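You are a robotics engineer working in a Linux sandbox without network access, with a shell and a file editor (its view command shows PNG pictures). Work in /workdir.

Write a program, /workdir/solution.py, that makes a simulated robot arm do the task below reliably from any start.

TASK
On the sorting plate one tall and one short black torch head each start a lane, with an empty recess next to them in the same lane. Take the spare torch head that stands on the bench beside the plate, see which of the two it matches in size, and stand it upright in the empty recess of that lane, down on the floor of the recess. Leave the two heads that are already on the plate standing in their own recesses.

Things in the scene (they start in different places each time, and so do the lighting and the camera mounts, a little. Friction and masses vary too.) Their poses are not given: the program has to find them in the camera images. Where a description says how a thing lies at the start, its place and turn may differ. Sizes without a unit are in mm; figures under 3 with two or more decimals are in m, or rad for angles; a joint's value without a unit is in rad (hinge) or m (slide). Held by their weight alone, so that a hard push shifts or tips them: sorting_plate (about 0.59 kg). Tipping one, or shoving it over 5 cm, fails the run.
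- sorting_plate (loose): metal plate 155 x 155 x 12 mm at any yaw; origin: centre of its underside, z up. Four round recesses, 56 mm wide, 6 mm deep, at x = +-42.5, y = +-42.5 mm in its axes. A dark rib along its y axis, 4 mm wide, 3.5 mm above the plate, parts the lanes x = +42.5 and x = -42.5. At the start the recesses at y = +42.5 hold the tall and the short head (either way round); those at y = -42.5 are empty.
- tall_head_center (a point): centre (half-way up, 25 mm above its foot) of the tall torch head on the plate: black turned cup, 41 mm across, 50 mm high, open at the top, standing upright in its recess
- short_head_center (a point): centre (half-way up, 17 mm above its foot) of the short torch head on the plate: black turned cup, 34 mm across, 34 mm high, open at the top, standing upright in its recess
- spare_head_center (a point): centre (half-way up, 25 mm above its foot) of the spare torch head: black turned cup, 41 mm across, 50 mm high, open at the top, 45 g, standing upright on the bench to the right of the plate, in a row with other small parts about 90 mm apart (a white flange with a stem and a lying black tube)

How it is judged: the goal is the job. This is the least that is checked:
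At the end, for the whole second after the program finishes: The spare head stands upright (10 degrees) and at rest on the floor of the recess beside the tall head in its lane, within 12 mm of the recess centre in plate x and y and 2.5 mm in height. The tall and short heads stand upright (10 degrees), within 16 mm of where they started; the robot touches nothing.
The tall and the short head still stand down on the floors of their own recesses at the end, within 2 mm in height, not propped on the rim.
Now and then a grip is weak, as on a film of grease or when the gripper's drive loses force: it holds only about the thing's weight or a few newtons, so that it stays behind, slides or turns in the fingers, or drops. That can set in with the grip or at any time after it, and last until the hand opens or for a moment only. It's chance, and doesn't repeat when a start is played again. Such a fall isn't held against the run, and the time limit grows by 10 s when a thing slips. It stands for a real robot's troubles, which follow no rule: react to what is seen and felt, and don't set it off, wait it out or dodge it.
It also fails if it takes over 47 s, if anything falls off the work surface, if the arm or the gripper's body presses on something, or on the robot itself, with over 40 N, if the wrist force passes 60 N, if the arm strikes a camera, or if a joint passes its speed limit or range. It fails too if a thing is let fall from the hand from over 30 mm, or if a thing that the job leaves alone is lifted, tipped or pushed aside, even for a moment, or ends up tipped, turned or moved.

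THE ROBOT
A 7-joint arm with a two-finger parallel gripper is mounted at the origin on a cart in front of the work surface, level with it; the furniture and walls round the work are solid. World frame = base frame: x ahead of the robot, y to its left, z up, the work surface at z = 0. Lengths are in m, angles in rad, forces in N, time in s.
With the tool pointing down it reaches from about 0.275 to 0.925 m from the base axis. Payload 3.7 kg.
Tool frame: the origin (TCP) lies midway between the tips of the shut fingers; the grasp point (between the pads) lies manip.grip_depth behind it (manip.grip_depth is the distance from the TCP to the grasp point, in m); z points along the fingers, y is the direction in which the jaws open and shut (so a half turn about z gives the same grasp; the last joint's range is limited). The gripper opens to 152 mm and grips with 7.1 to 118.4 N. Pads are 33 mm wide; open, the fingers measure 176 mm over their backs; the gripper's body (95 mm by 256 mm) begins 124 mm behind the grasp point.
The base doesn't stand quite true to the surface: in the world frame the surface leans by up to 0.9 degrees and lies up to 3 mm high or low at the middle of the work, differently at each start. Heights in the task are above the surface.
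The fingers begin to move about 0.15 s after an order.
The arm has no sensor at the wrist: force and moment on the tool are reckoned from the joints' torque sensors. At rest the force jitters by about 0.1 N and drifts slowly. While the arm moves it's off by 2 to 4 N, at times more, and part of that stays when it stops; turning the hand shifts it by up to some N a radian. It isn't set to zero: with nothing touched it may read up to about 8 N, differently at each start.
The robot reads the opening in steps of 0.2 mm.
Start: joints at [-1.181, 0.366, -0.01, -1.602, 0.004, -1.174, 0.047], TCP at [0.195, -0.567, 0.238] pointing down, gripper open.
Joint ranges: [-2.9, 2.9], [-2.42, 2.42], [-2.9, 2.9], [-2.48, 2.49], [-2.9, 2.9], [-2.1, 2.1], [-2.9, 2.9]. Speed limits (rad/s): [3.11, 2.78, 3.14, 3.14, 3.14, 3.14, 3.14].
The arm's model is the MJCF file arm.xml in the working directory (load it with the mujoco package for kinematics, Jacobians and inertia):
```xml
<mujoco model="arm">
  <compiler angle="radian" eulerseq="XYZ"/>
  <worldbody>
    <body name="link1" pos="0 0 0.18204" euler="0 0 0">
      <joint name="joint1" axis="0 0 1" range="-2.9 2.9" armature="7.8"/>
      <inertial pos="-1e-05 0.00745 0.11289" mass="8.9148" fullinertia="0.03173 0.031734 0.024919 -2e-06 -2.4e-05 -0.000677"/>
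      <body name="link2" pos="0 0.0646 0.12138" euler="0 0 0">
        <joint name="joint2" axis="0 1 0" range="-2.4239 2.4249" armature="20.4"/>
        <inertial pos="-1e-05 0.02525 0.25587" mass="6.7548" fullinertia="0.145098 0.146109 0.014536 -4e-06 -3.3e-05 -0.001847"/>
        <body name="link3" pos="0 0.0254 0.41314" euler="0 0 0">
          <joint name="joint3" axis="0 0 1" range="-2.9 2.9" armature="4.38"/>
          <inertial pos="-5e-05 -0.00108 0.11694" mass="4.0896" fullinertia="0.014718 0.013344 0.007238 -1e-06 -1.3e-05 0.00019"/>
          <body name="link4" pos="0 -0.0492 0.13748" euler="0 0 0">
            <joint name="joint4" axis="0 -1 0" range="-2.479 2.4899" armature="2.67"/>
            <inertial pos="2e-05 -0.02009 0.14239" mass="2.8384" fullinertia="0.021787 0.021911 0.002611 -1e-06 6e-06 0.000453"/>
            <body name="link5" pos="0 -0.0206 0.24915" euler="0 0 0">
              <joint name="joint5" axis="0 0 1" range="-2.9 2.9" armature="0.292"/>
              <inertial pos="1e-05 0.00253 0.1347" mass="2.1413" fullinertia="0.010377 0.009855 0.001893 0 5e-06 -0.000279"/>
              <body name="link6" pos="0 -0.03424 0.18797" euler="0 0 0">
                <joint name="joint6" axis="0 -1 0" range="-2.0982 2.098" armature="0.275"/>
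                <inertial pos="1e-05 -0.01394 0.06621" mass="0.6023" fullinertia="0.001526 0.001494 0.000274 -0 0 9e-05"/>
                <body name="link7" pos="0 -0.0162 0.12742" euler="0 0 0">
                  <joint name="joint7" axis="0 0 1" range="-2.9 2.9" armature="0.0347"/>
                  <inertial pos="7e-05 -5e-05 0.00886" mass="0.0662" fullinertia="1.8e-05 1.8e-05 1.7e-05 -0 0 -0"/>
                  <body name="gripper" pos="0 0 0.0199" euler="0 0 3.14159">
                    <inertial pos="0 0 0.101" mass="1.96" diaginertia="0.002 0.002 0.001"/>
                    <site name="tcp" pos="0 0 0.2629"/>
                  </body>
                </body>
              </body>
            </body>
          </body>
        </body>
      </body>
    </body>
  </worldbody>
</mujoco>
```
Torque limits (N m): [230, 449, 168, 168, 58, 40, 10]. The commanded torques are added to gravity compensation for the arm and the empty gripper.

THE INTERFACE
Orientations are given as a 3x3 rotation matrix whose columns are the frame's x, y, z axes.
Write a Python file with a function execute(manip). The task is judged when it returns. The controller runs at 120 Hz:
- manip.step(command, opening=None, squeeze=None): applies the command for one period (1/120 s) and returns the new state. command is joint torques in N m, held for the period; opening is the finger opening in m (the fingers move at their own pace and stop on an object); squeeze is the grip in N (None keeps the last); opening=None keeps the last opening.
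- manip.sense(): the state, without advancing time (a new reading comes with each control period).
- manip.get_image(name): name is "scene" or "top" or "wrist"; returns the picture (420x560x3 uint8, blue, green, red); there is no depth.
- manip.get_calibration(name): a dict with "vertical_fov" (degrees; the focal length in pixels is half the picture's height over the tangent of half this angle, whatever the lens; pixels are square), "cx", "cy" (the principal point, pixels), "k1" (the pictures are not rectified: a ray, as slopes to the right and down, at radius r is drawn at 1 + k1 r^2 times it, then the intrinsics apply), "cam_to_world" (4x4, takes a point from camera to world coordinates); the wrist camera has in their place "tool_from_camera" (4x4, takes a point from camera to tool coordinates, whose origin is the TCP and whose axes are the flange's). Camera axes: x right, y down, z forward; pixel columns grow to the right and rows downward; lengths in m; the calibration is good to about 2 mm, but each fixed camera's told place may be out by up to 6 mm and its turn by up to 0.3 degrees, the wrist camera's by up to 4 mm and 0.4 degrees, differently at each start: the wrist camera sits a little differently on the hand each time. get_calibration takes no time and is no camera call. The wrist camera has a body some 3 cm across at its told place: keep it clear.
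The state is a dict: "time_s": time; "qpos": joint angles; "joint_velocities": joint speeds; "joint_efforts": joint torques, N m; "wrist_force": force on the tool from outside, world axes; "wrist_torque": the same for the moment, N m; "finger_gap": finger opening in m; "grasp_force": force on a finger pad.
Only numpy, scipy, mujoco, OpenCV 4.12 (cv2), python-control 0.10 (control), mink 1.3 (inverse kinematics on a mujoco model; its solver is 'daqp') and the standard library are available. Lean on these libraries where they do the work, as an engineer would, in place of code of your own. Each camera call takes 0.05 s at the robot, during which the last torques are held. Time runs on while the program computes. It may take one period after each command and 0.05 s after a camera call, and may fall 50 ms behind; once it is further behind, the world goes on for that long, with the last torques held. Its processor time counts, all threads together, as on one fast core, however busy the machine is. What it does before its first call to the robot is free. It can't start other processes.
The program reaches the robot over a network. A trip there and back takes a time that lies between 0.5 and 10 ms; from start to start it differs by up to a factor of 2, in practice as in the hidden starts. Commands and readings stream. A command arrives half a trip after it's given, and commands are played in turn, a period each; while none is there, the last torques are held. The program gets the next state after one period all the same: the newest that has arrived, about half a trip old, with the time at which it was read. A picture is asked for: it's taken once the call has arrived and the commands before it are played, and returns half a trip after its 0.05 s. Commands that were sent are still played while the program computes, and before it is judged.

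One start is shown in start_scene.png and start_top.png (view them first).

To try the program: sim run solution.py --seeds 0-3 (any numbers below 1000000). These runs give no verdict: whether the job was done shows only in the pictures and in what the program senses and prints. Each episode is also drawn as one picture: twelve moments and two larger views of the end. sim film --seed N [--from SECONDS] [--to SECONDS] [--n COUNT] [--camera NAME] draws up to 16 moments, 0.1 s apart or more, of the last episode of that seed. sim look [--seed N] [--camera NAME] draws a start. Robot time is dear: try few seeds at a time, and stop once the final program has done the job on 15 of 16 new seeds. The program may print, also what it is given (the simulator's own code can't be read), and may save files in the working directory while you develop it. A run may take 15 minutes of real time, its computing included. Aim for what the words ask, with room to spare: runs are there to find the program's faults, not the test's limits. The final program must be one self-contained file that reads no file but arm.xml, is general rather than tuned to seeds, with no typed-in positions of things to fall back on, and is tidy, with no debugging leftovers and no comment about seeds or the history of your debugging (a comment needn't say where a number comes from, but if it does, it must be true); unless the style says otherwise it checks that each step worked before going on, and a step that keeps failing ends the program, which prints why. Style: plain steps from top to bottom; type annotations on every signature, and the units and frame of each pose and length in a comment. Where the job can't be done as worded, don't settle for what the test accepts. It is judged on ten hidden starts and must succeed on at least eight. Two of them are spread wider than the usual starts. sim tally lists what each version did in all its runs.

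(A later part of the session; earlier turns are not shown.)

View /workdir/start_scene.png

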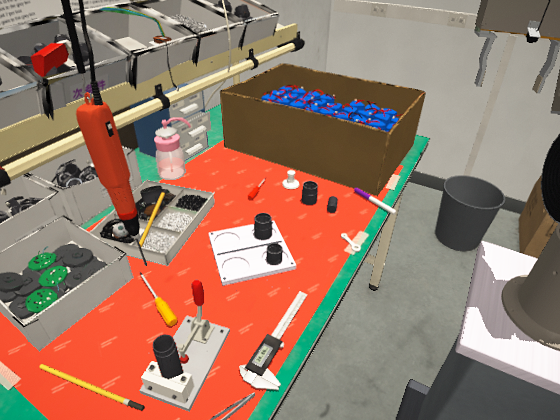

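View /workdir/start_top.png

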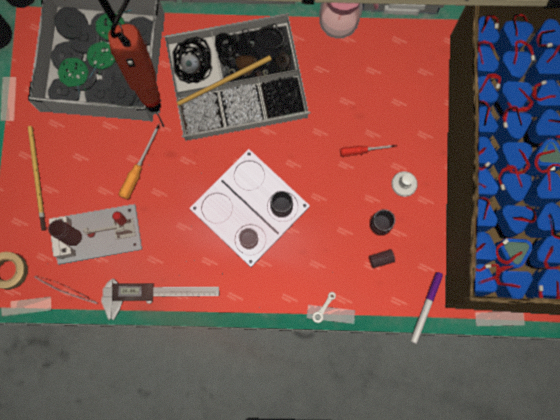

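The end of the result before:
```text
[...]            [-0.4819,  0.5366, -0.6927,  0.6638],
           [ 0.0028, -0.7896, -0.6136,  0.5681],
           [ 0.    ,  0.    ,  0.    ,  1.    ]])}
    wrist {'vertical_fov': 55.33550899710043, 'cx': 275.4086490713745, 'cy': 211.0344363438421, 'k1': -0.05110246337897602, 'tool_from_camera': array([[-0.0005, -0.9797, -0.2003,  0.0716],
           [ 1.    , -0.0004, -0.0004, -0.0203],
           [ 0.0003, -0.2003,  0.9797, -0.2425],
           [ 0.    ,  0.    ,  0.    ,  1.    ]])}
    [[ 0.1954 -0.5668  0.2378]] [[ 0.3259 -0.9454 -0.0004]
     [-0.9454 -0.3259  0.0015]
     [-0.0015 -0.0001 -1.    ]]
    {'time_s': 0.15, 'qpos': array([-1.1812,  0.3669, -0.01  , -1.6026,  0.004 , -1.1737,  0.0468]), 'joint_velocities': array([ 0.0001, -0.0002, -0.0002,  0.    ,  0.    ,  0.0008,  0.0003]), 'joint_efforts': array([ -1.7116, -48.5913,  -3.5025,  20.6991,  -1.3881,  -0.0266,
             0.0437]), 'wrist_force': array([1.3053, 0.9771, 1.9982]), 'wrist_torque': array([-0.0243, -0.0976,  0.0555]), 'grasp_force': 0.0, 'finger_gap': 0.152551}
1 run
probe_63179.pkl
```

```bash
cd /workdir; cat > geo.py <<'E'
import pickle,numpy as np,cv2
np.set_printoptions(precision=4,suppress=True)
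d=pickle.load(open('data/probe_63179.pkl','rb'))
def proj(c,P):
    T=c['cam_to_world'];p=(P-T[:3,3])@T[:3,:3];s=p[...,:2]/p[...,2:];f=210/np.tan(np.radians(c['vertical_fov']/2))
    return s*(1+c['k1']*(s**2).sum(-1,keepdims=True))*f+[c['cx'],c['cy']]
def ray(c,uv):
    f=210/np.tan(np.radians(c['vertical_fov']/2));dd=(np.array(uv)-[c['cx'],c['cy']])/f;s=dd
    for _ in range(9): s=dd/(1+c['k1']*(s@s))
    T=c['cam_to_world'];v=T[:3,:3]@np.r_[s,1];return T[:3,3],v/np.linalg.norm(v)
def tri(a,b):
    A=0;B=0;R=[ray(d['top'][1],a),ray(d['scene'][1],b)]
    for o,v in R: M=np.eye(3)-np.outer(v,v);A=A+M;B=B+M@o
    p=np.linalg.solve(A,B);return p,np.linalg.norm(np.cross(p-R[0][0],R[0][1]))
if __name__=='__main__':
  X,Y=np.meshgrid(np.arange(.95,.3,-.001),np.arange(.55,-.6,-.001),indexing='ij')
  uv=proj(d['top'][1],np.dstack([X,Y,0*X])).astype('f4')
  im=cv2.remap(d['top'][0],uv[...,0],uv[...,1],cv2.INTER_CUBIC)
  for x in np.arange(.4,.95,.1): r=int(round((.95-x)*1000));cv2.line(im,(0,r),(2000,r),(255,255,0));cv2.putText(im,'%.1f'%x,(0,r),0,.5,(0,255,255))
  for y in np.arange(-.5,.55,.1): r=int(round((.55-y)*1000));cv2.line(im,(r,0),(r,2000),(255,255,0));cv2.putText(im,'%.1f'%y,(r,640),0,.5,(0,255,255))
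  cv2.imwrite('m.png',im)
  cv2.imwrite('m2.png',cv2.resize(np.vstack([d['top'][0],d['scene'][0]]),None,fx=2,fy=2,interpolation=cv2.INTER_CUBIC))
E
python3 geo.py
```

View /workdir/m.png

View /workdir/m2.png

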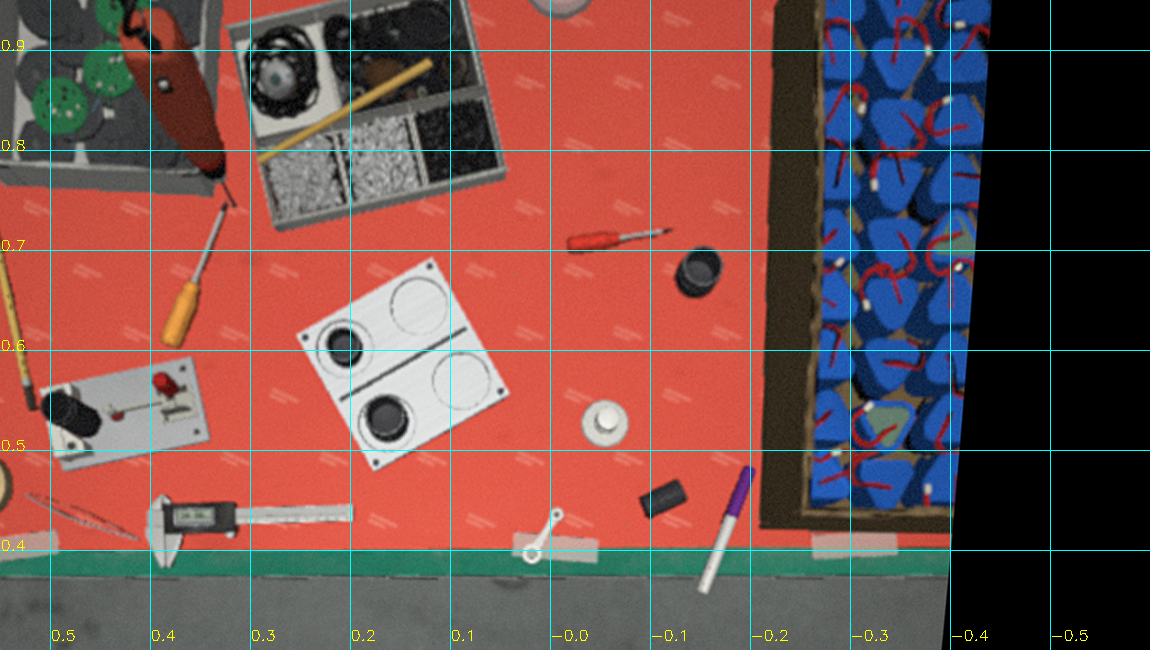

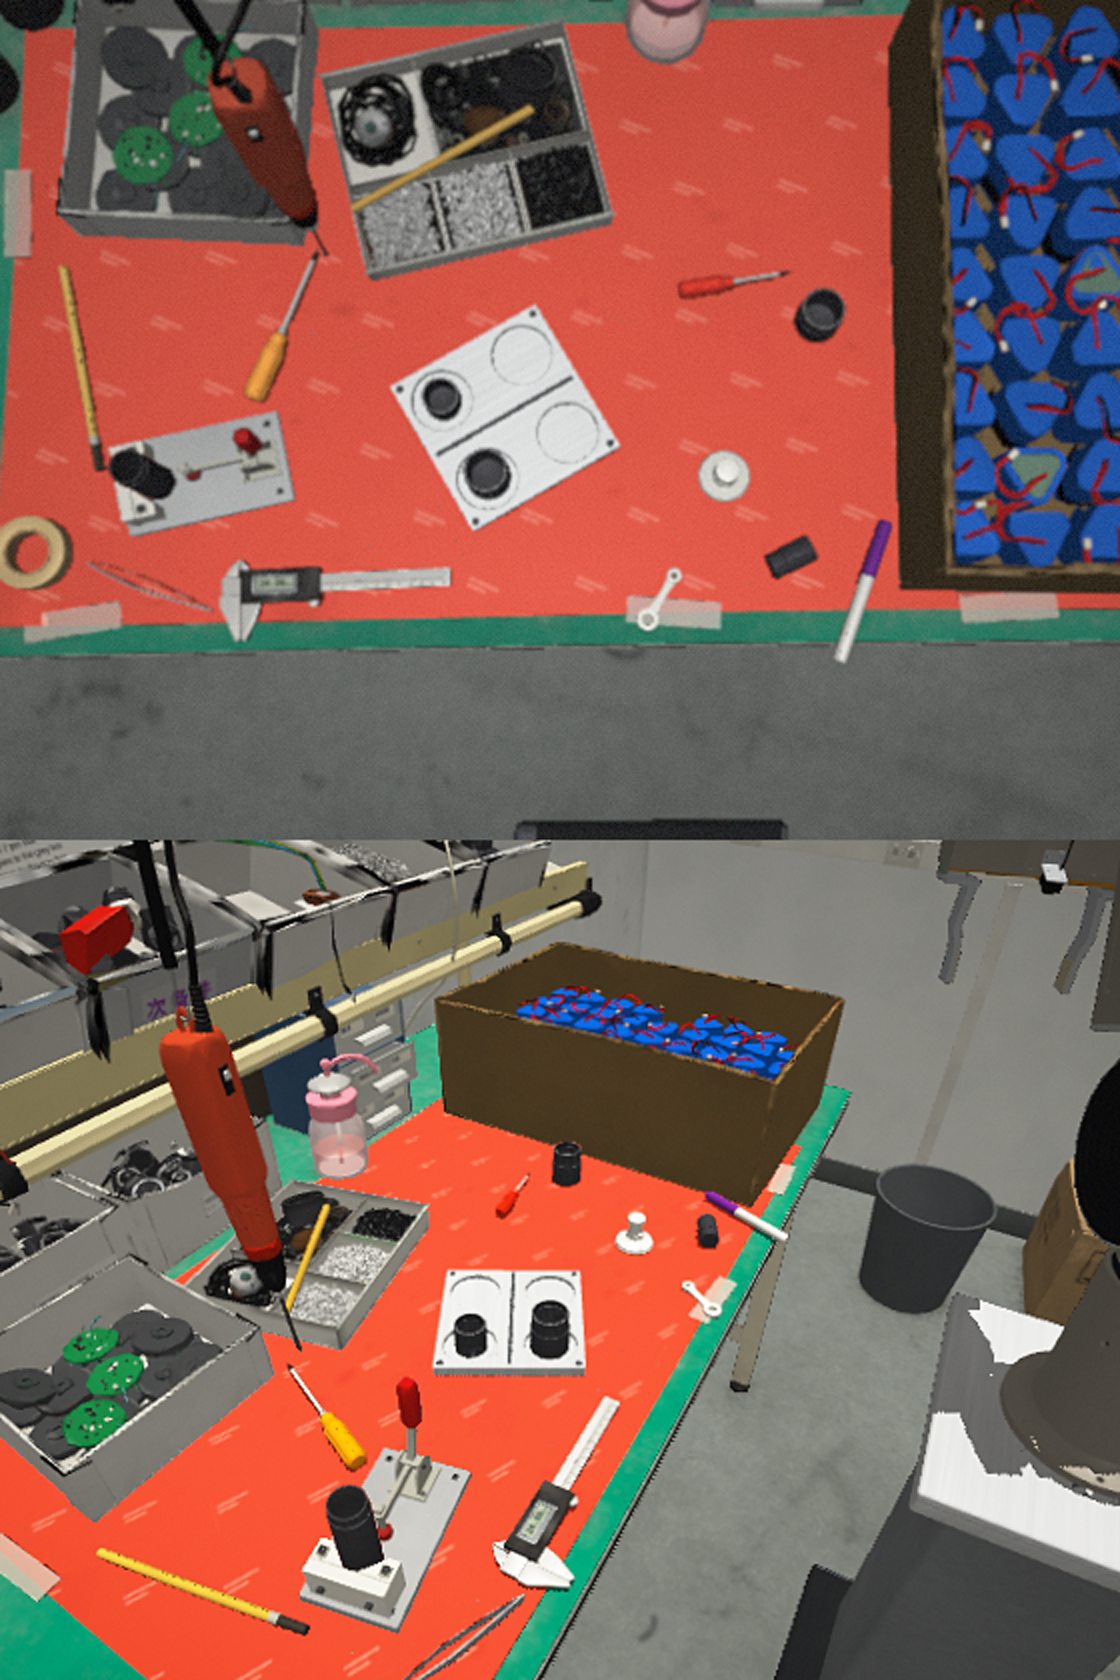

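```bash
cd /workdir; python3 -c "
from geo import *
def t(n,a,b): print(n,tri((np.array(a)-.5)/2,(np.array(b)-[.5,840.5])/2))
t('box top corner',(945,574),(778,1079))
t('box foot corner',(900,587),(754,1200))
t('driver tip',(326,254),(300,1350))
t('driver top',(240,70),(195,1040))
t('clamp knob',(245,437),(408,1383))
t('fixture tube',(130,466),(348,1500))
t('flange top',(727,470),(636,1217))
t('spare top',(822,311),(567,1149))
t('plate c',(474,528),(586,1368))
t('plate c',(620,443),(581,1270))
t('tube',(791,555),(708,1228))
t('tray',(611,212),(428,1205))
"
```

```text
box top corner (array([ 0.419 , -0.2069,  0.1823]), np.float64(0.0015494916314458137))
box foot corner (array([ 0.4226, -0.2086,  0.0043]), np.float64(0.0003145916672681033))
driver tip (array([0.7391, 0.3127, 0.0212]), np.float64(0.001454876777967702))
driver top (array([0.7671, 0.3134, 0.3484]), np.float64(0.002833509785809702))
clamp knob (array([0.5482, 0.3601, 0.119 ]), np.float64(0.002099985846844497))
fixture tube (array([0.528 , 0.4601, 0.1016]), np.float64(0.0023346806773820667))
flange top (array([ 0.5284, -0.054 ,  0.034 ]), np.float64(0.0019641010651700883))
spare top (array([ 0.6721, -0.1428,  0.0451]), np.float64(0.0026617729100233234))
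plate c (array([0.4815, 0.1755, 0.0014]), np.float64(0.00021952441119788352))
plate c (array([0.5576, 0.0405, 0.0057]), np.float64(9.598757791917909e-05))
tube (array([ 0.4531, -0.1119,  0.0074]), np.float64(0.0007917588980759009))
tray (array([0.7728, 0.0462, 0.0311]), np.float64(0.001073476928704778))
```

```bash
cd /workdir; cat > probe2.py <<'E'
import numpy as np, pickle, time, mujoco, mink, cv2
from scipy.interpolate import CubicSpline
from scipy.spatial.transform import Rotation
DT=1/120
def rot(yaw,lean): return Rotation.from_euler('ZYX',[yaw,lean,np.pi]).as_matrix()
class Arm:
    def __init__(s,manip):
        s.m=mujoco.MjModel.from_xml_path('arm.xml');s.d=mujoco.MjData(s.m);s.cfg=mink.Configuration(s.m)
        s.task=mink.FrameTask('tcp','site',1.0,0.5);s.post=mink.PostureTask(s.m,np.array([0,0,2e-3,0,0,0,0])+1e-4)
        s.lim=[mink.ConfigurationLimit(s.m,min_distance_from_limits=.08)]
        s.manip=manip;s.st=manip.sense();s.q=s.st['qpos'].copy();s.post.set_target(s.q);s.I=np.zeros(7);s.log=[]
        T=s.tool();s.goal=np.r_[T[:3,3],np.arctan2(T[1,0],T[0,0]),0];s.op=None;s.sq=None
    def tool(s,q=None):
        s.d.qpos[:]=s.st['qpos'] if q is None else q;mujoco.mj_kinematics(s.m,s.d);T=np.eye(4);T[:3,3]=s.d.site_xpos[0];T[:3,:3]=s.d.site_xmat[0].reshape(3,3);return T
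    def step(s,v=np.zeros(7),a=np.zeros(7)):
        s.d.qpos[:]=s.st['qpos'];s.d.qvel[:]=0;mujoco.mj_forward(s.m,s.d);g=s.d.qfrc_bias.copy();s.d.qvel[:]=v;mujoco.mj_forward(s.m,s.d)
        e=s.q-s.st['qpos'];ed=v-s.st['joint_velocities']
        u=400*e+36*ed; s.I+=2000*e*DT
        tau=np.zeros(7);mujoco.mj_mulM(s.m,s.d,tau,a+u+s.I);tau+=s.d.qfrc_bias-g
        s.st=s.manip.step(tau,s.op,s.sq);s.log.append((s.st,s.q.copy(),tau,s.tool(),s.tool(s.q)))
    def hold(s,t):
        for _ in range(int(t/DT)): s.step()
    def move(s,goal,T):
        t0=time.process_time()
        s.cfg.update(s.q);Q=[s.q]
        for p in np.linspace(s.goal,goal,12)[1:]:
            s.task.set_target(mink.SE3.from_rotation_and_translation(mink.SO3.from_matrix(rot(*p[3:])),p[:3]))
            for _ in range(4): s.cfg.integrate_inplace(mink.solve_ik(s.cfg,[s.task,s.post],1.,'daqp',damping=1e-5,limits=s.lim),1.)
            Q.append(s.cfg.q.copy())
        sp=CubicSpline(np.linspace(0,1,12),Q);t1=time.process_time()
        for u in np.linspace(0,1,int(T/DT)):
            p=10*u**3-15*u**4+6*u**5;v=30*u**2*(1-u)**2/T;a=60*u*(1-u)*(1-2*u)/T**2
            s.q=sp(p);s.step(sp(p,1)*v,sp(p,2)*v*v+sp(p,1)*a)
        s.goal=np.array(goal);e0=s.tool()[:3,3]-goal[:3];s.hold(.3)
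        print(round(s.st['time_s'],2),'plan',round(t1-t0,3),s.q,e0,s.tool()[:3,3]-goal[:3],s.q-s.st['qpos'])
def bp(c,uv,z):
    f=210/np.tan(np.radians(c['vertical_fov']/2));dd=(np.array(uv)-[c['cx'],c['cy']])/f;s=dd
    for _ in range(9): s=dd/(1+c['k1']*(s@s))
    T=c['cam_to_world'];v=T[:3,:3]@np.r_[s,1];return T[:3,3]+v*(z-T[2,3])/v[2]
def execute(manip):
    np.set_printoptions(precision=4,suppress=True,linewidth=200)
    A=Arm(manip);shots=[]
    def shot(n):
        c=dict(manip.get_calibration(n));im=manip.get_image(n)
        if n=='wrist': c['cam_to_world']=A.tool()@c['tool_from_camera']
        shots.append((n,im,c,A.st));return im,c
    im,c=shot('top');shot('scene')
    n,L,S,C=cv2.connectedComponentsWithStats((im.min(2)>140).astype('u1'));P=None
    n,L,S,C=cv2.connectedComponentsWithStats(cv2.morphologyEx((im.min(2)>160).astype('u1'),cv2.MORPH_CLOSE,np.ones((3,3))))
    P=bp(c,C[1+S[1:,4].argmax()],.012)
    n,L,S,C=cv2.connectedComponentsWithStats((im.max(2)<105).astype('u1'))
    cand=[(S[i,4],bp(c,C[i],.025)) for i in range(1,n) if 330<S[i,4]<700]
    H=max([k for k in cand if k[1][1]<P[1]-.1 and .42<k[1][0]<.75],key=lambda k:k[0])[1];print(P,H)
    yaw=np.radians(-130)
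    A.move(np.r_[P[:2],.25,yaw,0],2.2);shot('wrist')
    A.move(np.r_[P[:2],.12,yaw,0],.8);shot('wrist');shot('scene')
    A.move(np.r_[H[:2],.10,-np.pi/2,0],1.3);im,c=shot('wrist');shot('scene')
    n,L,S,C=cv2.connectedComponentsWithStats((im[:300].max(2)<105).astype('u1'))
    H=min([bp(c,C[i],.025) for i in range(1,n) if S[i,4]>1000],key=lambda p:np.linalg.norm(p-H));print(H)
    A.op=.075;A.hold(.8);shot('wrist')
    A.move(np.r_[H[:2],.02,-np.pi/2,0],.9);shot('wrist')
    A.op=0;A.sq=30
    for i in range(10): A.hold(.1);print(A.st['finger_gap'],A.st['grasp_force'],A.st['wrist_force'])
    shot('wrist')
    A.move(np.r_[H[:2],.04,-np.pi/2,0],.6);shot('wrist');shot('scene');shot('top')
    A.move(np.r_[H[:2],.10,-np.pi/2,0],.6)
    A.move(np.r_[P[:2],.10,yaw,0],1.3);shot('wrist');print(A.st)
    pickle.dump((shots,A.log),open('data/p2_%d.pkl'%(P[1]*1e4),'wb'))
E
sim run probe2.py --seeds 2; sim run probe2.py --seeds 6; ls data
```

```text
seed 2: ran (13.62 s)
  peaks (forces smoothed over 0.04 s; joint_speed as a share of its limit): {'wrist_N': 3.12, 'joint_speed': 0.83}
  printed:
    [0.5707 0.1868 0.012 ] [0.562  0.0192 0.025 ]
    2.6 plan 0.004 [ 0.3504  0.3534  0.0222 -1.5904 -0.0083 -1.1979  2.6432] [ 0.0001 -0.0006  0.0004] [ 0.0001 -0.0006  0.0004] [-0.0009 -0.0004  0.0006 -0.0013  0.0021  0.002  -0.0108]
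    3.76 plan 0.004 [ 0.3744  0.4751 -0.0109 -1.7418  0.0062 -0.9247  2.6299] [ 0.0012 -0.0015 -0.0004] [ 0.0002  0.0007 -0.0008] [-0.0006 -0.0003 -0.0002  0.0016 -0.0003 -0.0038 -0.0001]
    5.46 plan 0.004 [ 0.087   0.4414  0.0012 -1.8579 -0.0007 -0.8423  1.6594] [-0.0002  0.0018 -0.0002] [-0.0002  0.0018 -0.0002] [ 0.0008  0.0003 -0.0001  0.0002 -0.0073 -0.0008  0.0178]
    [0.553  0.0271 0.025 ]
    7.62 plan 0.004 [ 0.1117  0.5445 -0.0109 -1.9345  0.0092 -0.6627  1.6659] [ 0.0007 -0.0027 -0.    ] [ 0.0007 -0.0027 -0.    ] [-0.0004 -0.0003  0.      0.0007  0.0116 -0.0014 -0.0024]
    0.075082 0.0 [-2.6539 -0.4126 -2.0119]
    0.070091 0.0 [-1.579  -1.3784 -3.1772]
    0.050560999999999995 0.5643443408553139 [-1.5593 -2.1696 -2.7097]
    0.039494 29.995720114020514 [-0.7411 -1.8683 -2.7727]
    0.039494 29.994395401358815 [-0.7875 -1.9637 -2.5382]
    0.039494 29.993848383235218 [-0.8403 -1.8871 -2.5604]
    0.039494 29.99448058670623 [-0.8284 -1.8994 -2.5973]
    0.039494 29.992617271452673 [-0.7517 -1.9206 -2.5692]
    0.039494 29.994947526809028 [-0.7638 -1.9641 -2.5892]
    0.039494 29.995047227589566 [-0.7648 -1.9792 -2.5534]
    9.62 plan 0.007 [ 0.1116  0.5143 -0.0107 -1.9225  0.0081 -0.7048  1.6669] [ 0.0001  0.0007 -0.0007] [-0.0003  0.0007  0.0002] [-0.0005  0.0002  0.0002 -0.0004 -0.0022  0.0012 -0.0014]
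    10.68 plan 0.004 [ 0.1111  0.4313 -0.0099 -1.8763  0.0056 -0.8341  1.6691] [-0.0007  0.0013  0.0002] [-0.0008  0.0013  0.0003] [-0.0009  0.0004  0.001  -0.0006 -0.0047  0.0023  0.0008]
    12.28 plan 0.005 [ 0.3823  0.5001 -0.0219 -1.7575  0.0136 -0.8841  2.6234] [ 0.0003 -0.0007  0.0002] [ 0.0003 -0.0006  0.0002] [-0.0006 -0.0001  0.0001 -0.0005  0.0033  0.0008 -0.0171]
    {'time_s': 12.275, 'qpos': array([ 0.3829,  0.5003, -0.022 , -1.757 ,  0.0103, -0.885 ,  2.6405]), 'joint_velocities': array([-0.0001, -0.0004, -0.0001,  0.0002, -0.0006, -0.0005, -0.0002]), 'joint_efforts': array([ 14.507 , -21.763 , -12.1595,  31.2618,   1.3493,  -2.2589,   0.5464]), 'wrist_force': array([-0.6464, -3.1094, -3.27  ]), 'wrist_torque': array([-0.0199, -0.1712,  0.2006]), 'grasp_force': 29.990062462672995, 'finger_gap': 0.039494}
seed 2 drawn, picture: /workdir/pics/film_2_2.png
1 run
seed 6: ran (13.62 s)
  peaks (forces smoothed over 0.04 s; joint_speed as a share of its limit): {'wrist_N': 3.12, 'joint_speed': 0.75}
  printed:
    [0.5603 0.0907 0.012 ] [ 0.6095 -0.0756  0.025 ]
    2.6 plan 0.004 [ 0.1985  0.2982  0.0199 -1.6698 -0.0064 -1.1736  2.4889] [-0.     -0.0006  0.0004] [-0.     -0.0006  0.0004] [-0.0009 -0.0003  0.0005 -0.001   0.0022  0.0018 -0.0111]
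    3.76 plan 0.004 [ 0.2218  0.4268 -0.0107 -1.8237  0.0057 -0.8912  2.4774] [ 0.0015 -0.0037 -0.0002] [ 0.0002  0.0005 -0.0008] [-0.0005 -0.0004 -0.0002  0.0018 -0.0002 -0.0037 -0.0025]
    5.46 plan 0.007 [-0.0777  0.5146  0.0051 -1.7289 -0.0032 -0.8982  1.4995] [ 0.0019  0.0023 -0.0003] [-0.0001  0.0024 -0.0003] [ 0.0008 -0.0001  0.0002 -0.0004 -0.0093  0.0004  0.0176]
    [ 0.6055 -0.0707  0.025 ]
    7.62 plan 0.007 [-0.0591  0.6128 -0.0108 -1.7932  0.0092 -0.7357  1.4961] [ 0.0003 -0.0035  0.    ] [ 0.0001 -0.0002 -0.0004] [-0.0004 -0.0003 -0.      0.001   0.0018 -0.002  -0.0045]
    0.075082 0.0 [0.8572 2.3198 1.911 ]
    0.070091 0.0 [0.7668 2.3425 1.7663]
    0.050560999999999995 0.0 [0.7817 2.3568 1.7548]
    0.039710999999999996 29.992125558310363 [0.5847 2.2622 2.316 ]
    0.039710999999999996 29.99337205066695 [0.5866 2.2487 2.4599]
    0.039710999999999996 29.993302078910347 [0.6169 2.2358 2.4848]
    0.039710999999999996 29.994480998720974 [0.6123 2.2712 2.4491]
    0.039710999999999996 29.991415331278404 [0.5709 2.2908 2.3841]
    0.039710999999999996 29.992961364150688 [0.6291 2.357  2.5219]
    0.039710999999999996 29.993588103170623 [0.5897 2.3467 2.4499]
    9.62 plan 0.007 [-0.0592  0.5856 -0.0106 -1.7816  0.0084 -0.7744  1.4968] [ 0.0004 -0.     -0.0004] [-0.0003  0.      0.0003] [-0.0005  0.0002  0.0012 -0.0003 -0.0017  0.001  -0.0038]
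    10.67 plan 0.004 [-0.0595  0.5108 -0.01   -1.7371  0.0063 -0.8937  1.4986] [-0.0005  0.0006  0.0003] [-0.0006  0.0006  0.0003] [-0.0009  0.0003  0.0018 -0.0006 -0.0038  0.002  -0.002 ]
    12.27 plan 0.004 [ 0.2318  0.4537 -0.0243 -1.8391  0.0142 -0.8489  2.4695] [ 0.0004 -0.0012  0.0001] [ 0.0004 -0.0011  0.0001] [-0.0008  0.      0.0006  0.0004  0.0041 -0.0008 -0.018 ]
    {'time_s': 12.2667, 'qpos': array([ 0.2326,  0.4537, -0.0249, -1.8395,  0.0101, -0.8481,  2.4875]), 'joint_velocities': array([ 0.0007,  0.0002,  0.0007,  0.0006, -0.0007, -0.0002,  0.0003]), 'joint_efforts': array([ 13.3737, -87.4249,  -7.7819,   5.7049,   4.1894,   2.2107,   0.2913]), 'wrist_force': array([ 0.1464, -0.6951, -0.3723]), 'wrist_torque': array([-0.0955, -0.0124, -0.0024]), 'grasp_force': 29.984986414165178, 'finger_gap': 0.039710999999999996}
seed 6 drawn, picture: /workdir/pics/film_3_6.png
1 run
p2_1867.pkl
p2_907.pkl
probe_63179.pkl
```

```bash
cd /workdir; python3 -c "
import pickle,numpy as np,cv2
for k,f in enumerate(['p2_1867','p2_907']):
    S,L=pickle.load(open(f'data/{f}.pkl','rb'))
    print([(i,s[0]) for i,s in enumerate(S)])
    W=[s[1] for s in S if s[0]=='wrist']+[S[4][1]]
    cv2.imwrite(f'm{k}.png',np.vstack([np.hstack(W[i:i+3]) for i in (0,3,6)]))
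"; python3 -c "import matplotlib; print('mpl')"
```

View /workdir/m0.png

View /workdir/m1.png

```text
[(0, 'top'), (1, 'scene'), (2, 'wrist'), (3, 'wrist'), (4, 'scene'), (5, 'wrist'), (6, 'scene'), (7, 'wrist'), (8, 'wrist'), (9, 'wrist'), (10, 'wrist'), (11, 'scene'), (12, 'top'), (13, 'wrist')]
[(0, 'top'), (1, 'scene'), (2, 'wrist'), (3, 'wrist'), (4, 'scene'), (5, 'wrist'), (6, 'scene'), (7, 'wrist'), (8, 'wrist'), (9, 'wrist'), (10, 'wrist'), (11, 'scene'), (12, 'top'), (13, 'wrist')]
mpl
```

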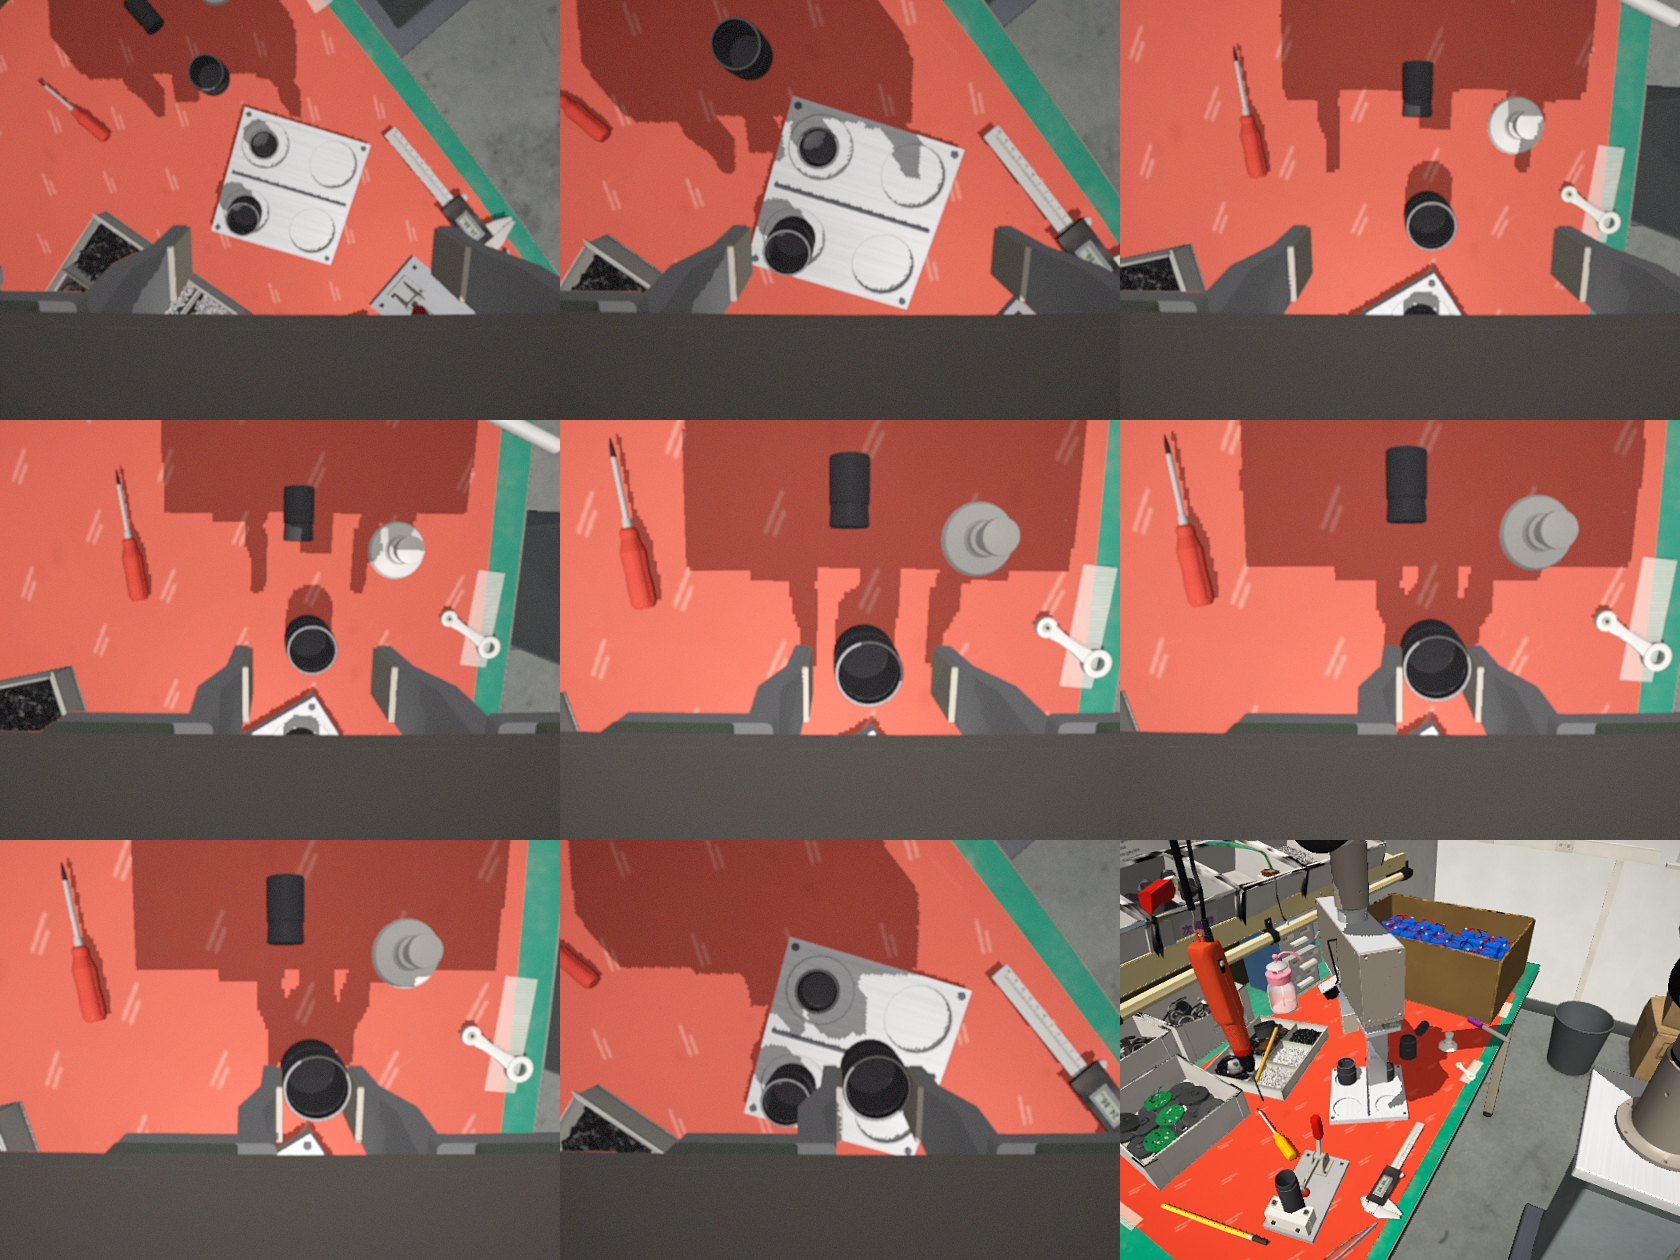

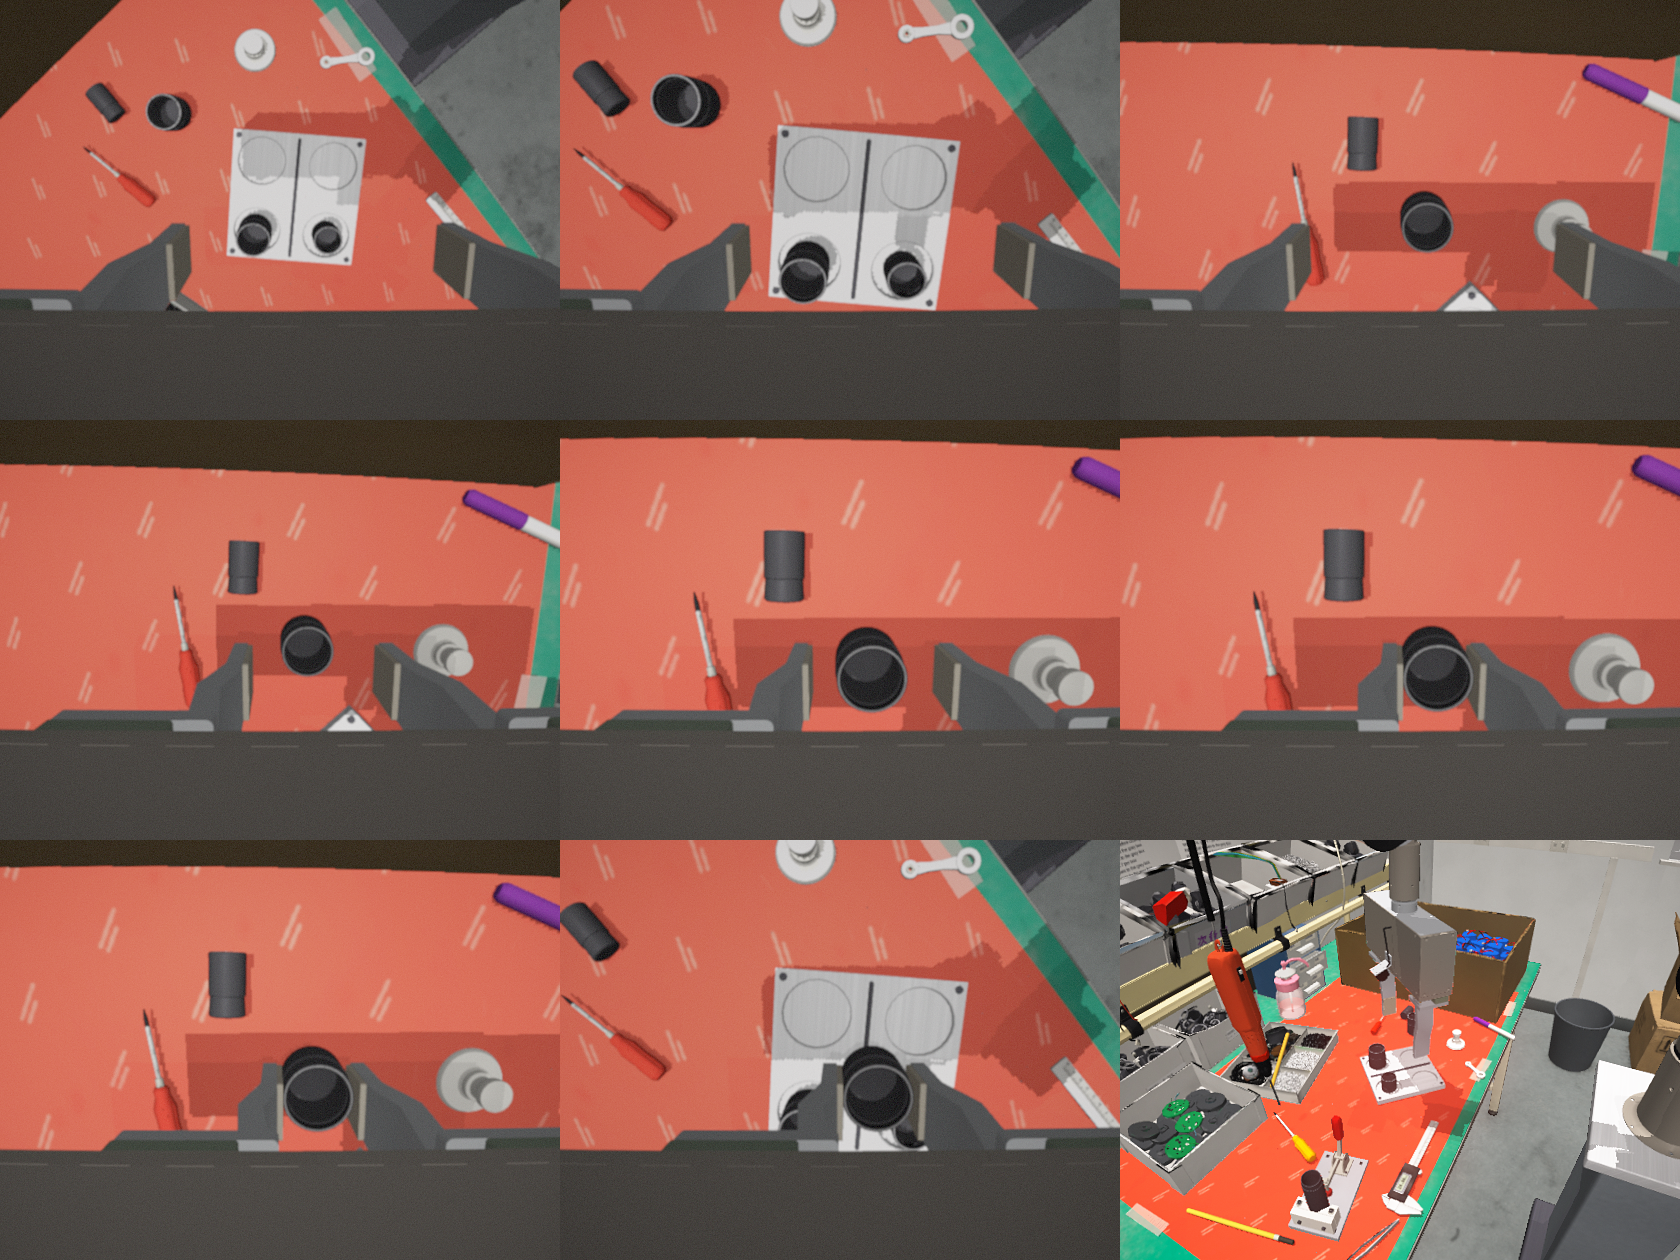

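```bash
cd /workdir; python3 -c "
import pickle,numpy as np,cv2
import matplotlib; matplotlib.use('Agg'); import matplotlib.pyplot as P
rows=[]
for k,f in enumerate(['p2_1867','p2_907']):
    S,L=pickle.load(open(f'data/{f}.pkl','rb'))
    rows.append(np.hstack([cv2.resize(S[i][1][175:305,250:380],None,fx=3.2,fy=3.2,interpolation=cv2.INTER_CUBIC) for i in (7,8,10,13)]))
    print(S[2][2])
cv2.imwrite('m.png',(255*(np.vstack(rows)/255)**.7).astype('u1'))
t=np.array([l[0]['time_s'] for l in L]);f,a=P.subplots(5,figsize=(16,14))
a[0].plot(t,[l[1]-l[0]['qpos'] for l in L]);a[0].legend(range(1,8));a[1].plot(t,[l[2][:4] for l in L]);a[2].plot(t,[l[2][4:] for l in L]);a[3].plot(t,[l[0]['wrist_force'] for l in L]);a[4].plot(t,[(l[3]-l[4])[:3,3] for l in L]);P.tight_layout();P.savefig('m2.png')
import mujoco
m=mujoco.MjModel.from_xml_path('arm.xml');d=mujoco.MjData(m);d.qpos[:]=L[-1][1];mujoco.mj_forward(m,d);M=np.zeros((7,7));mujoco.mj_fullM(m,M,d.qM) if hasattr(d,'qM') else None;print(M.round(2))
"
```

View /workdir/m.png

View /workdir/m2.png

```text
{'vertical_fov': 55.33550899710043, 'cx': 275.4086490713745, 'cy': 211.0344363438421, 'k1': -0.05110246337897602, 'tool_from_camera': array([[-4.88033497e-04, -9.79728657e-01, -2.00328531e-01,
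         7.16429465e-02],
       [ 9.99999828e-01, -4.12724568e-04, -4.17690513e-04,
        -2.03028432e-02],
       [ 3.26542859e-04, -2.00328700e-01,  9.79728690e-01,
        -2.42477486e-01],
       [ 0.00000000e+00,  0.00000000e+00,  0.00000000e+00,
         1.00000000e+00]]), 'cam_to_world': array([[-0.75951691,  0.63729596,  0.13033773,  0.53979207],
       [ 0.65048528,  0.74464153,  0.14959242,  0.11915628],
       [-0.00172024,  0.19840075, -0.98011947,  0.4930673 ],
       [ 0.        ,  0.        ,  0.        ,  1.        ]])}
{'vertical_fov': 55.33550899710043, 'cx': 275.4086490713745, 'cy': 211.0344363438421, 'k1': -0.05110246337897602, 'tool_from_camera': array([[-4.88033497e-04, -9.79728657e-01, -2.00328531e-01,
         7.16353431e-02],
       [ 9.99999828e-01, -4.12724568e-04, -4.17690513e-04,
        -2.03008088e-02],
       [ 3.26542859e-04, -2.00328700e-01,  9.79728690e-01,
        -2.42486178e-01],
       [ 0.00000000e+00,  0.00000000e+00,  0.00000000e+00,
         1.00000000e+00]]), 'cam_to_world': array([[-0.75936304,  0.63754667,  0.13000777,  0.52927995],
       [ 0.65066563,  0.74448452,  0.14958955,  0.02306311],
       [-0.00141845,  0.19818436, -0.98016373,  0.4930267 ],
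       [ 0.        ,  0.        ,  0.        ,  1.        ]])}
Traceback (most recent call last):
  File "<string>", line 13, in <module>
    m=mujoco.MjModel.from_xml_path('arm.xml');d=mujoco.MjData(m);d.qpos[:]=L[-1][1];mujoco.mj_forward(m,d);M=np.zeros((7,7));mujoco.mj_fullM(m,M,d.qM) if hasattr(d,'qM') else None;print(M.round(2))
                                                                                                                             ~~~~~~~~~~~~~~~^^^^^^^^^^
TypeError: mj_fullM(): incompatible function arguments. The following argument types are supported:
    1. (m: mujoco._structs.MjModel, d: mujoco._structs.MjData, dst: typing.Annotated[numpy.typing.NDArray[numpy.float64], "[m, n]", "flags.writeable", "flags.c_contiguous"]) -> None

Invoked with: <mujoco._structs.MjModel object at 0x7fed67007330>, array([[0., 0., 0., 0., 0., 0., 0.],
       [0., 0., 0., 0., 0., 0., 0.],
       [0., 0., 0., 0., 0., 0., 0.],
       [0., 0., 0., 0., 0., 0., 0.],
       [0., 0., 0., 0., 0., 0., 0.],
       [0., 0., 0., 0., 0., 0., 0.],
       [0., 0., 0., 0., 0., 0., 0.]]), array([ 1.00733003e+01,  2.45649831e+01, -3.41789578e-01,  5.51386508e+00,
        2.66693230e-01,  1.34344722e+00,  4.01527738e+00,  1.14824898e-01,
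       -7.26470436e-01,  2.58310653e-02,  3.73283110e-01, -6.94569100e-02,
        2.07363351e-01,  5.36670467e-02,  2.23864078e-01,  4.03240955e-01,
       -1.78517536e-02,  2.83210741e-01,  5.40174521e-02, -1.74665340e-02,
        1.21824308e-02,  3.57170005e-02,  7.46178126e-07,  6.71702456e-04,
       -8.50754655e-06, -9.14297683e-04,  3.81718140e-07, -1.01776382e-03])
```

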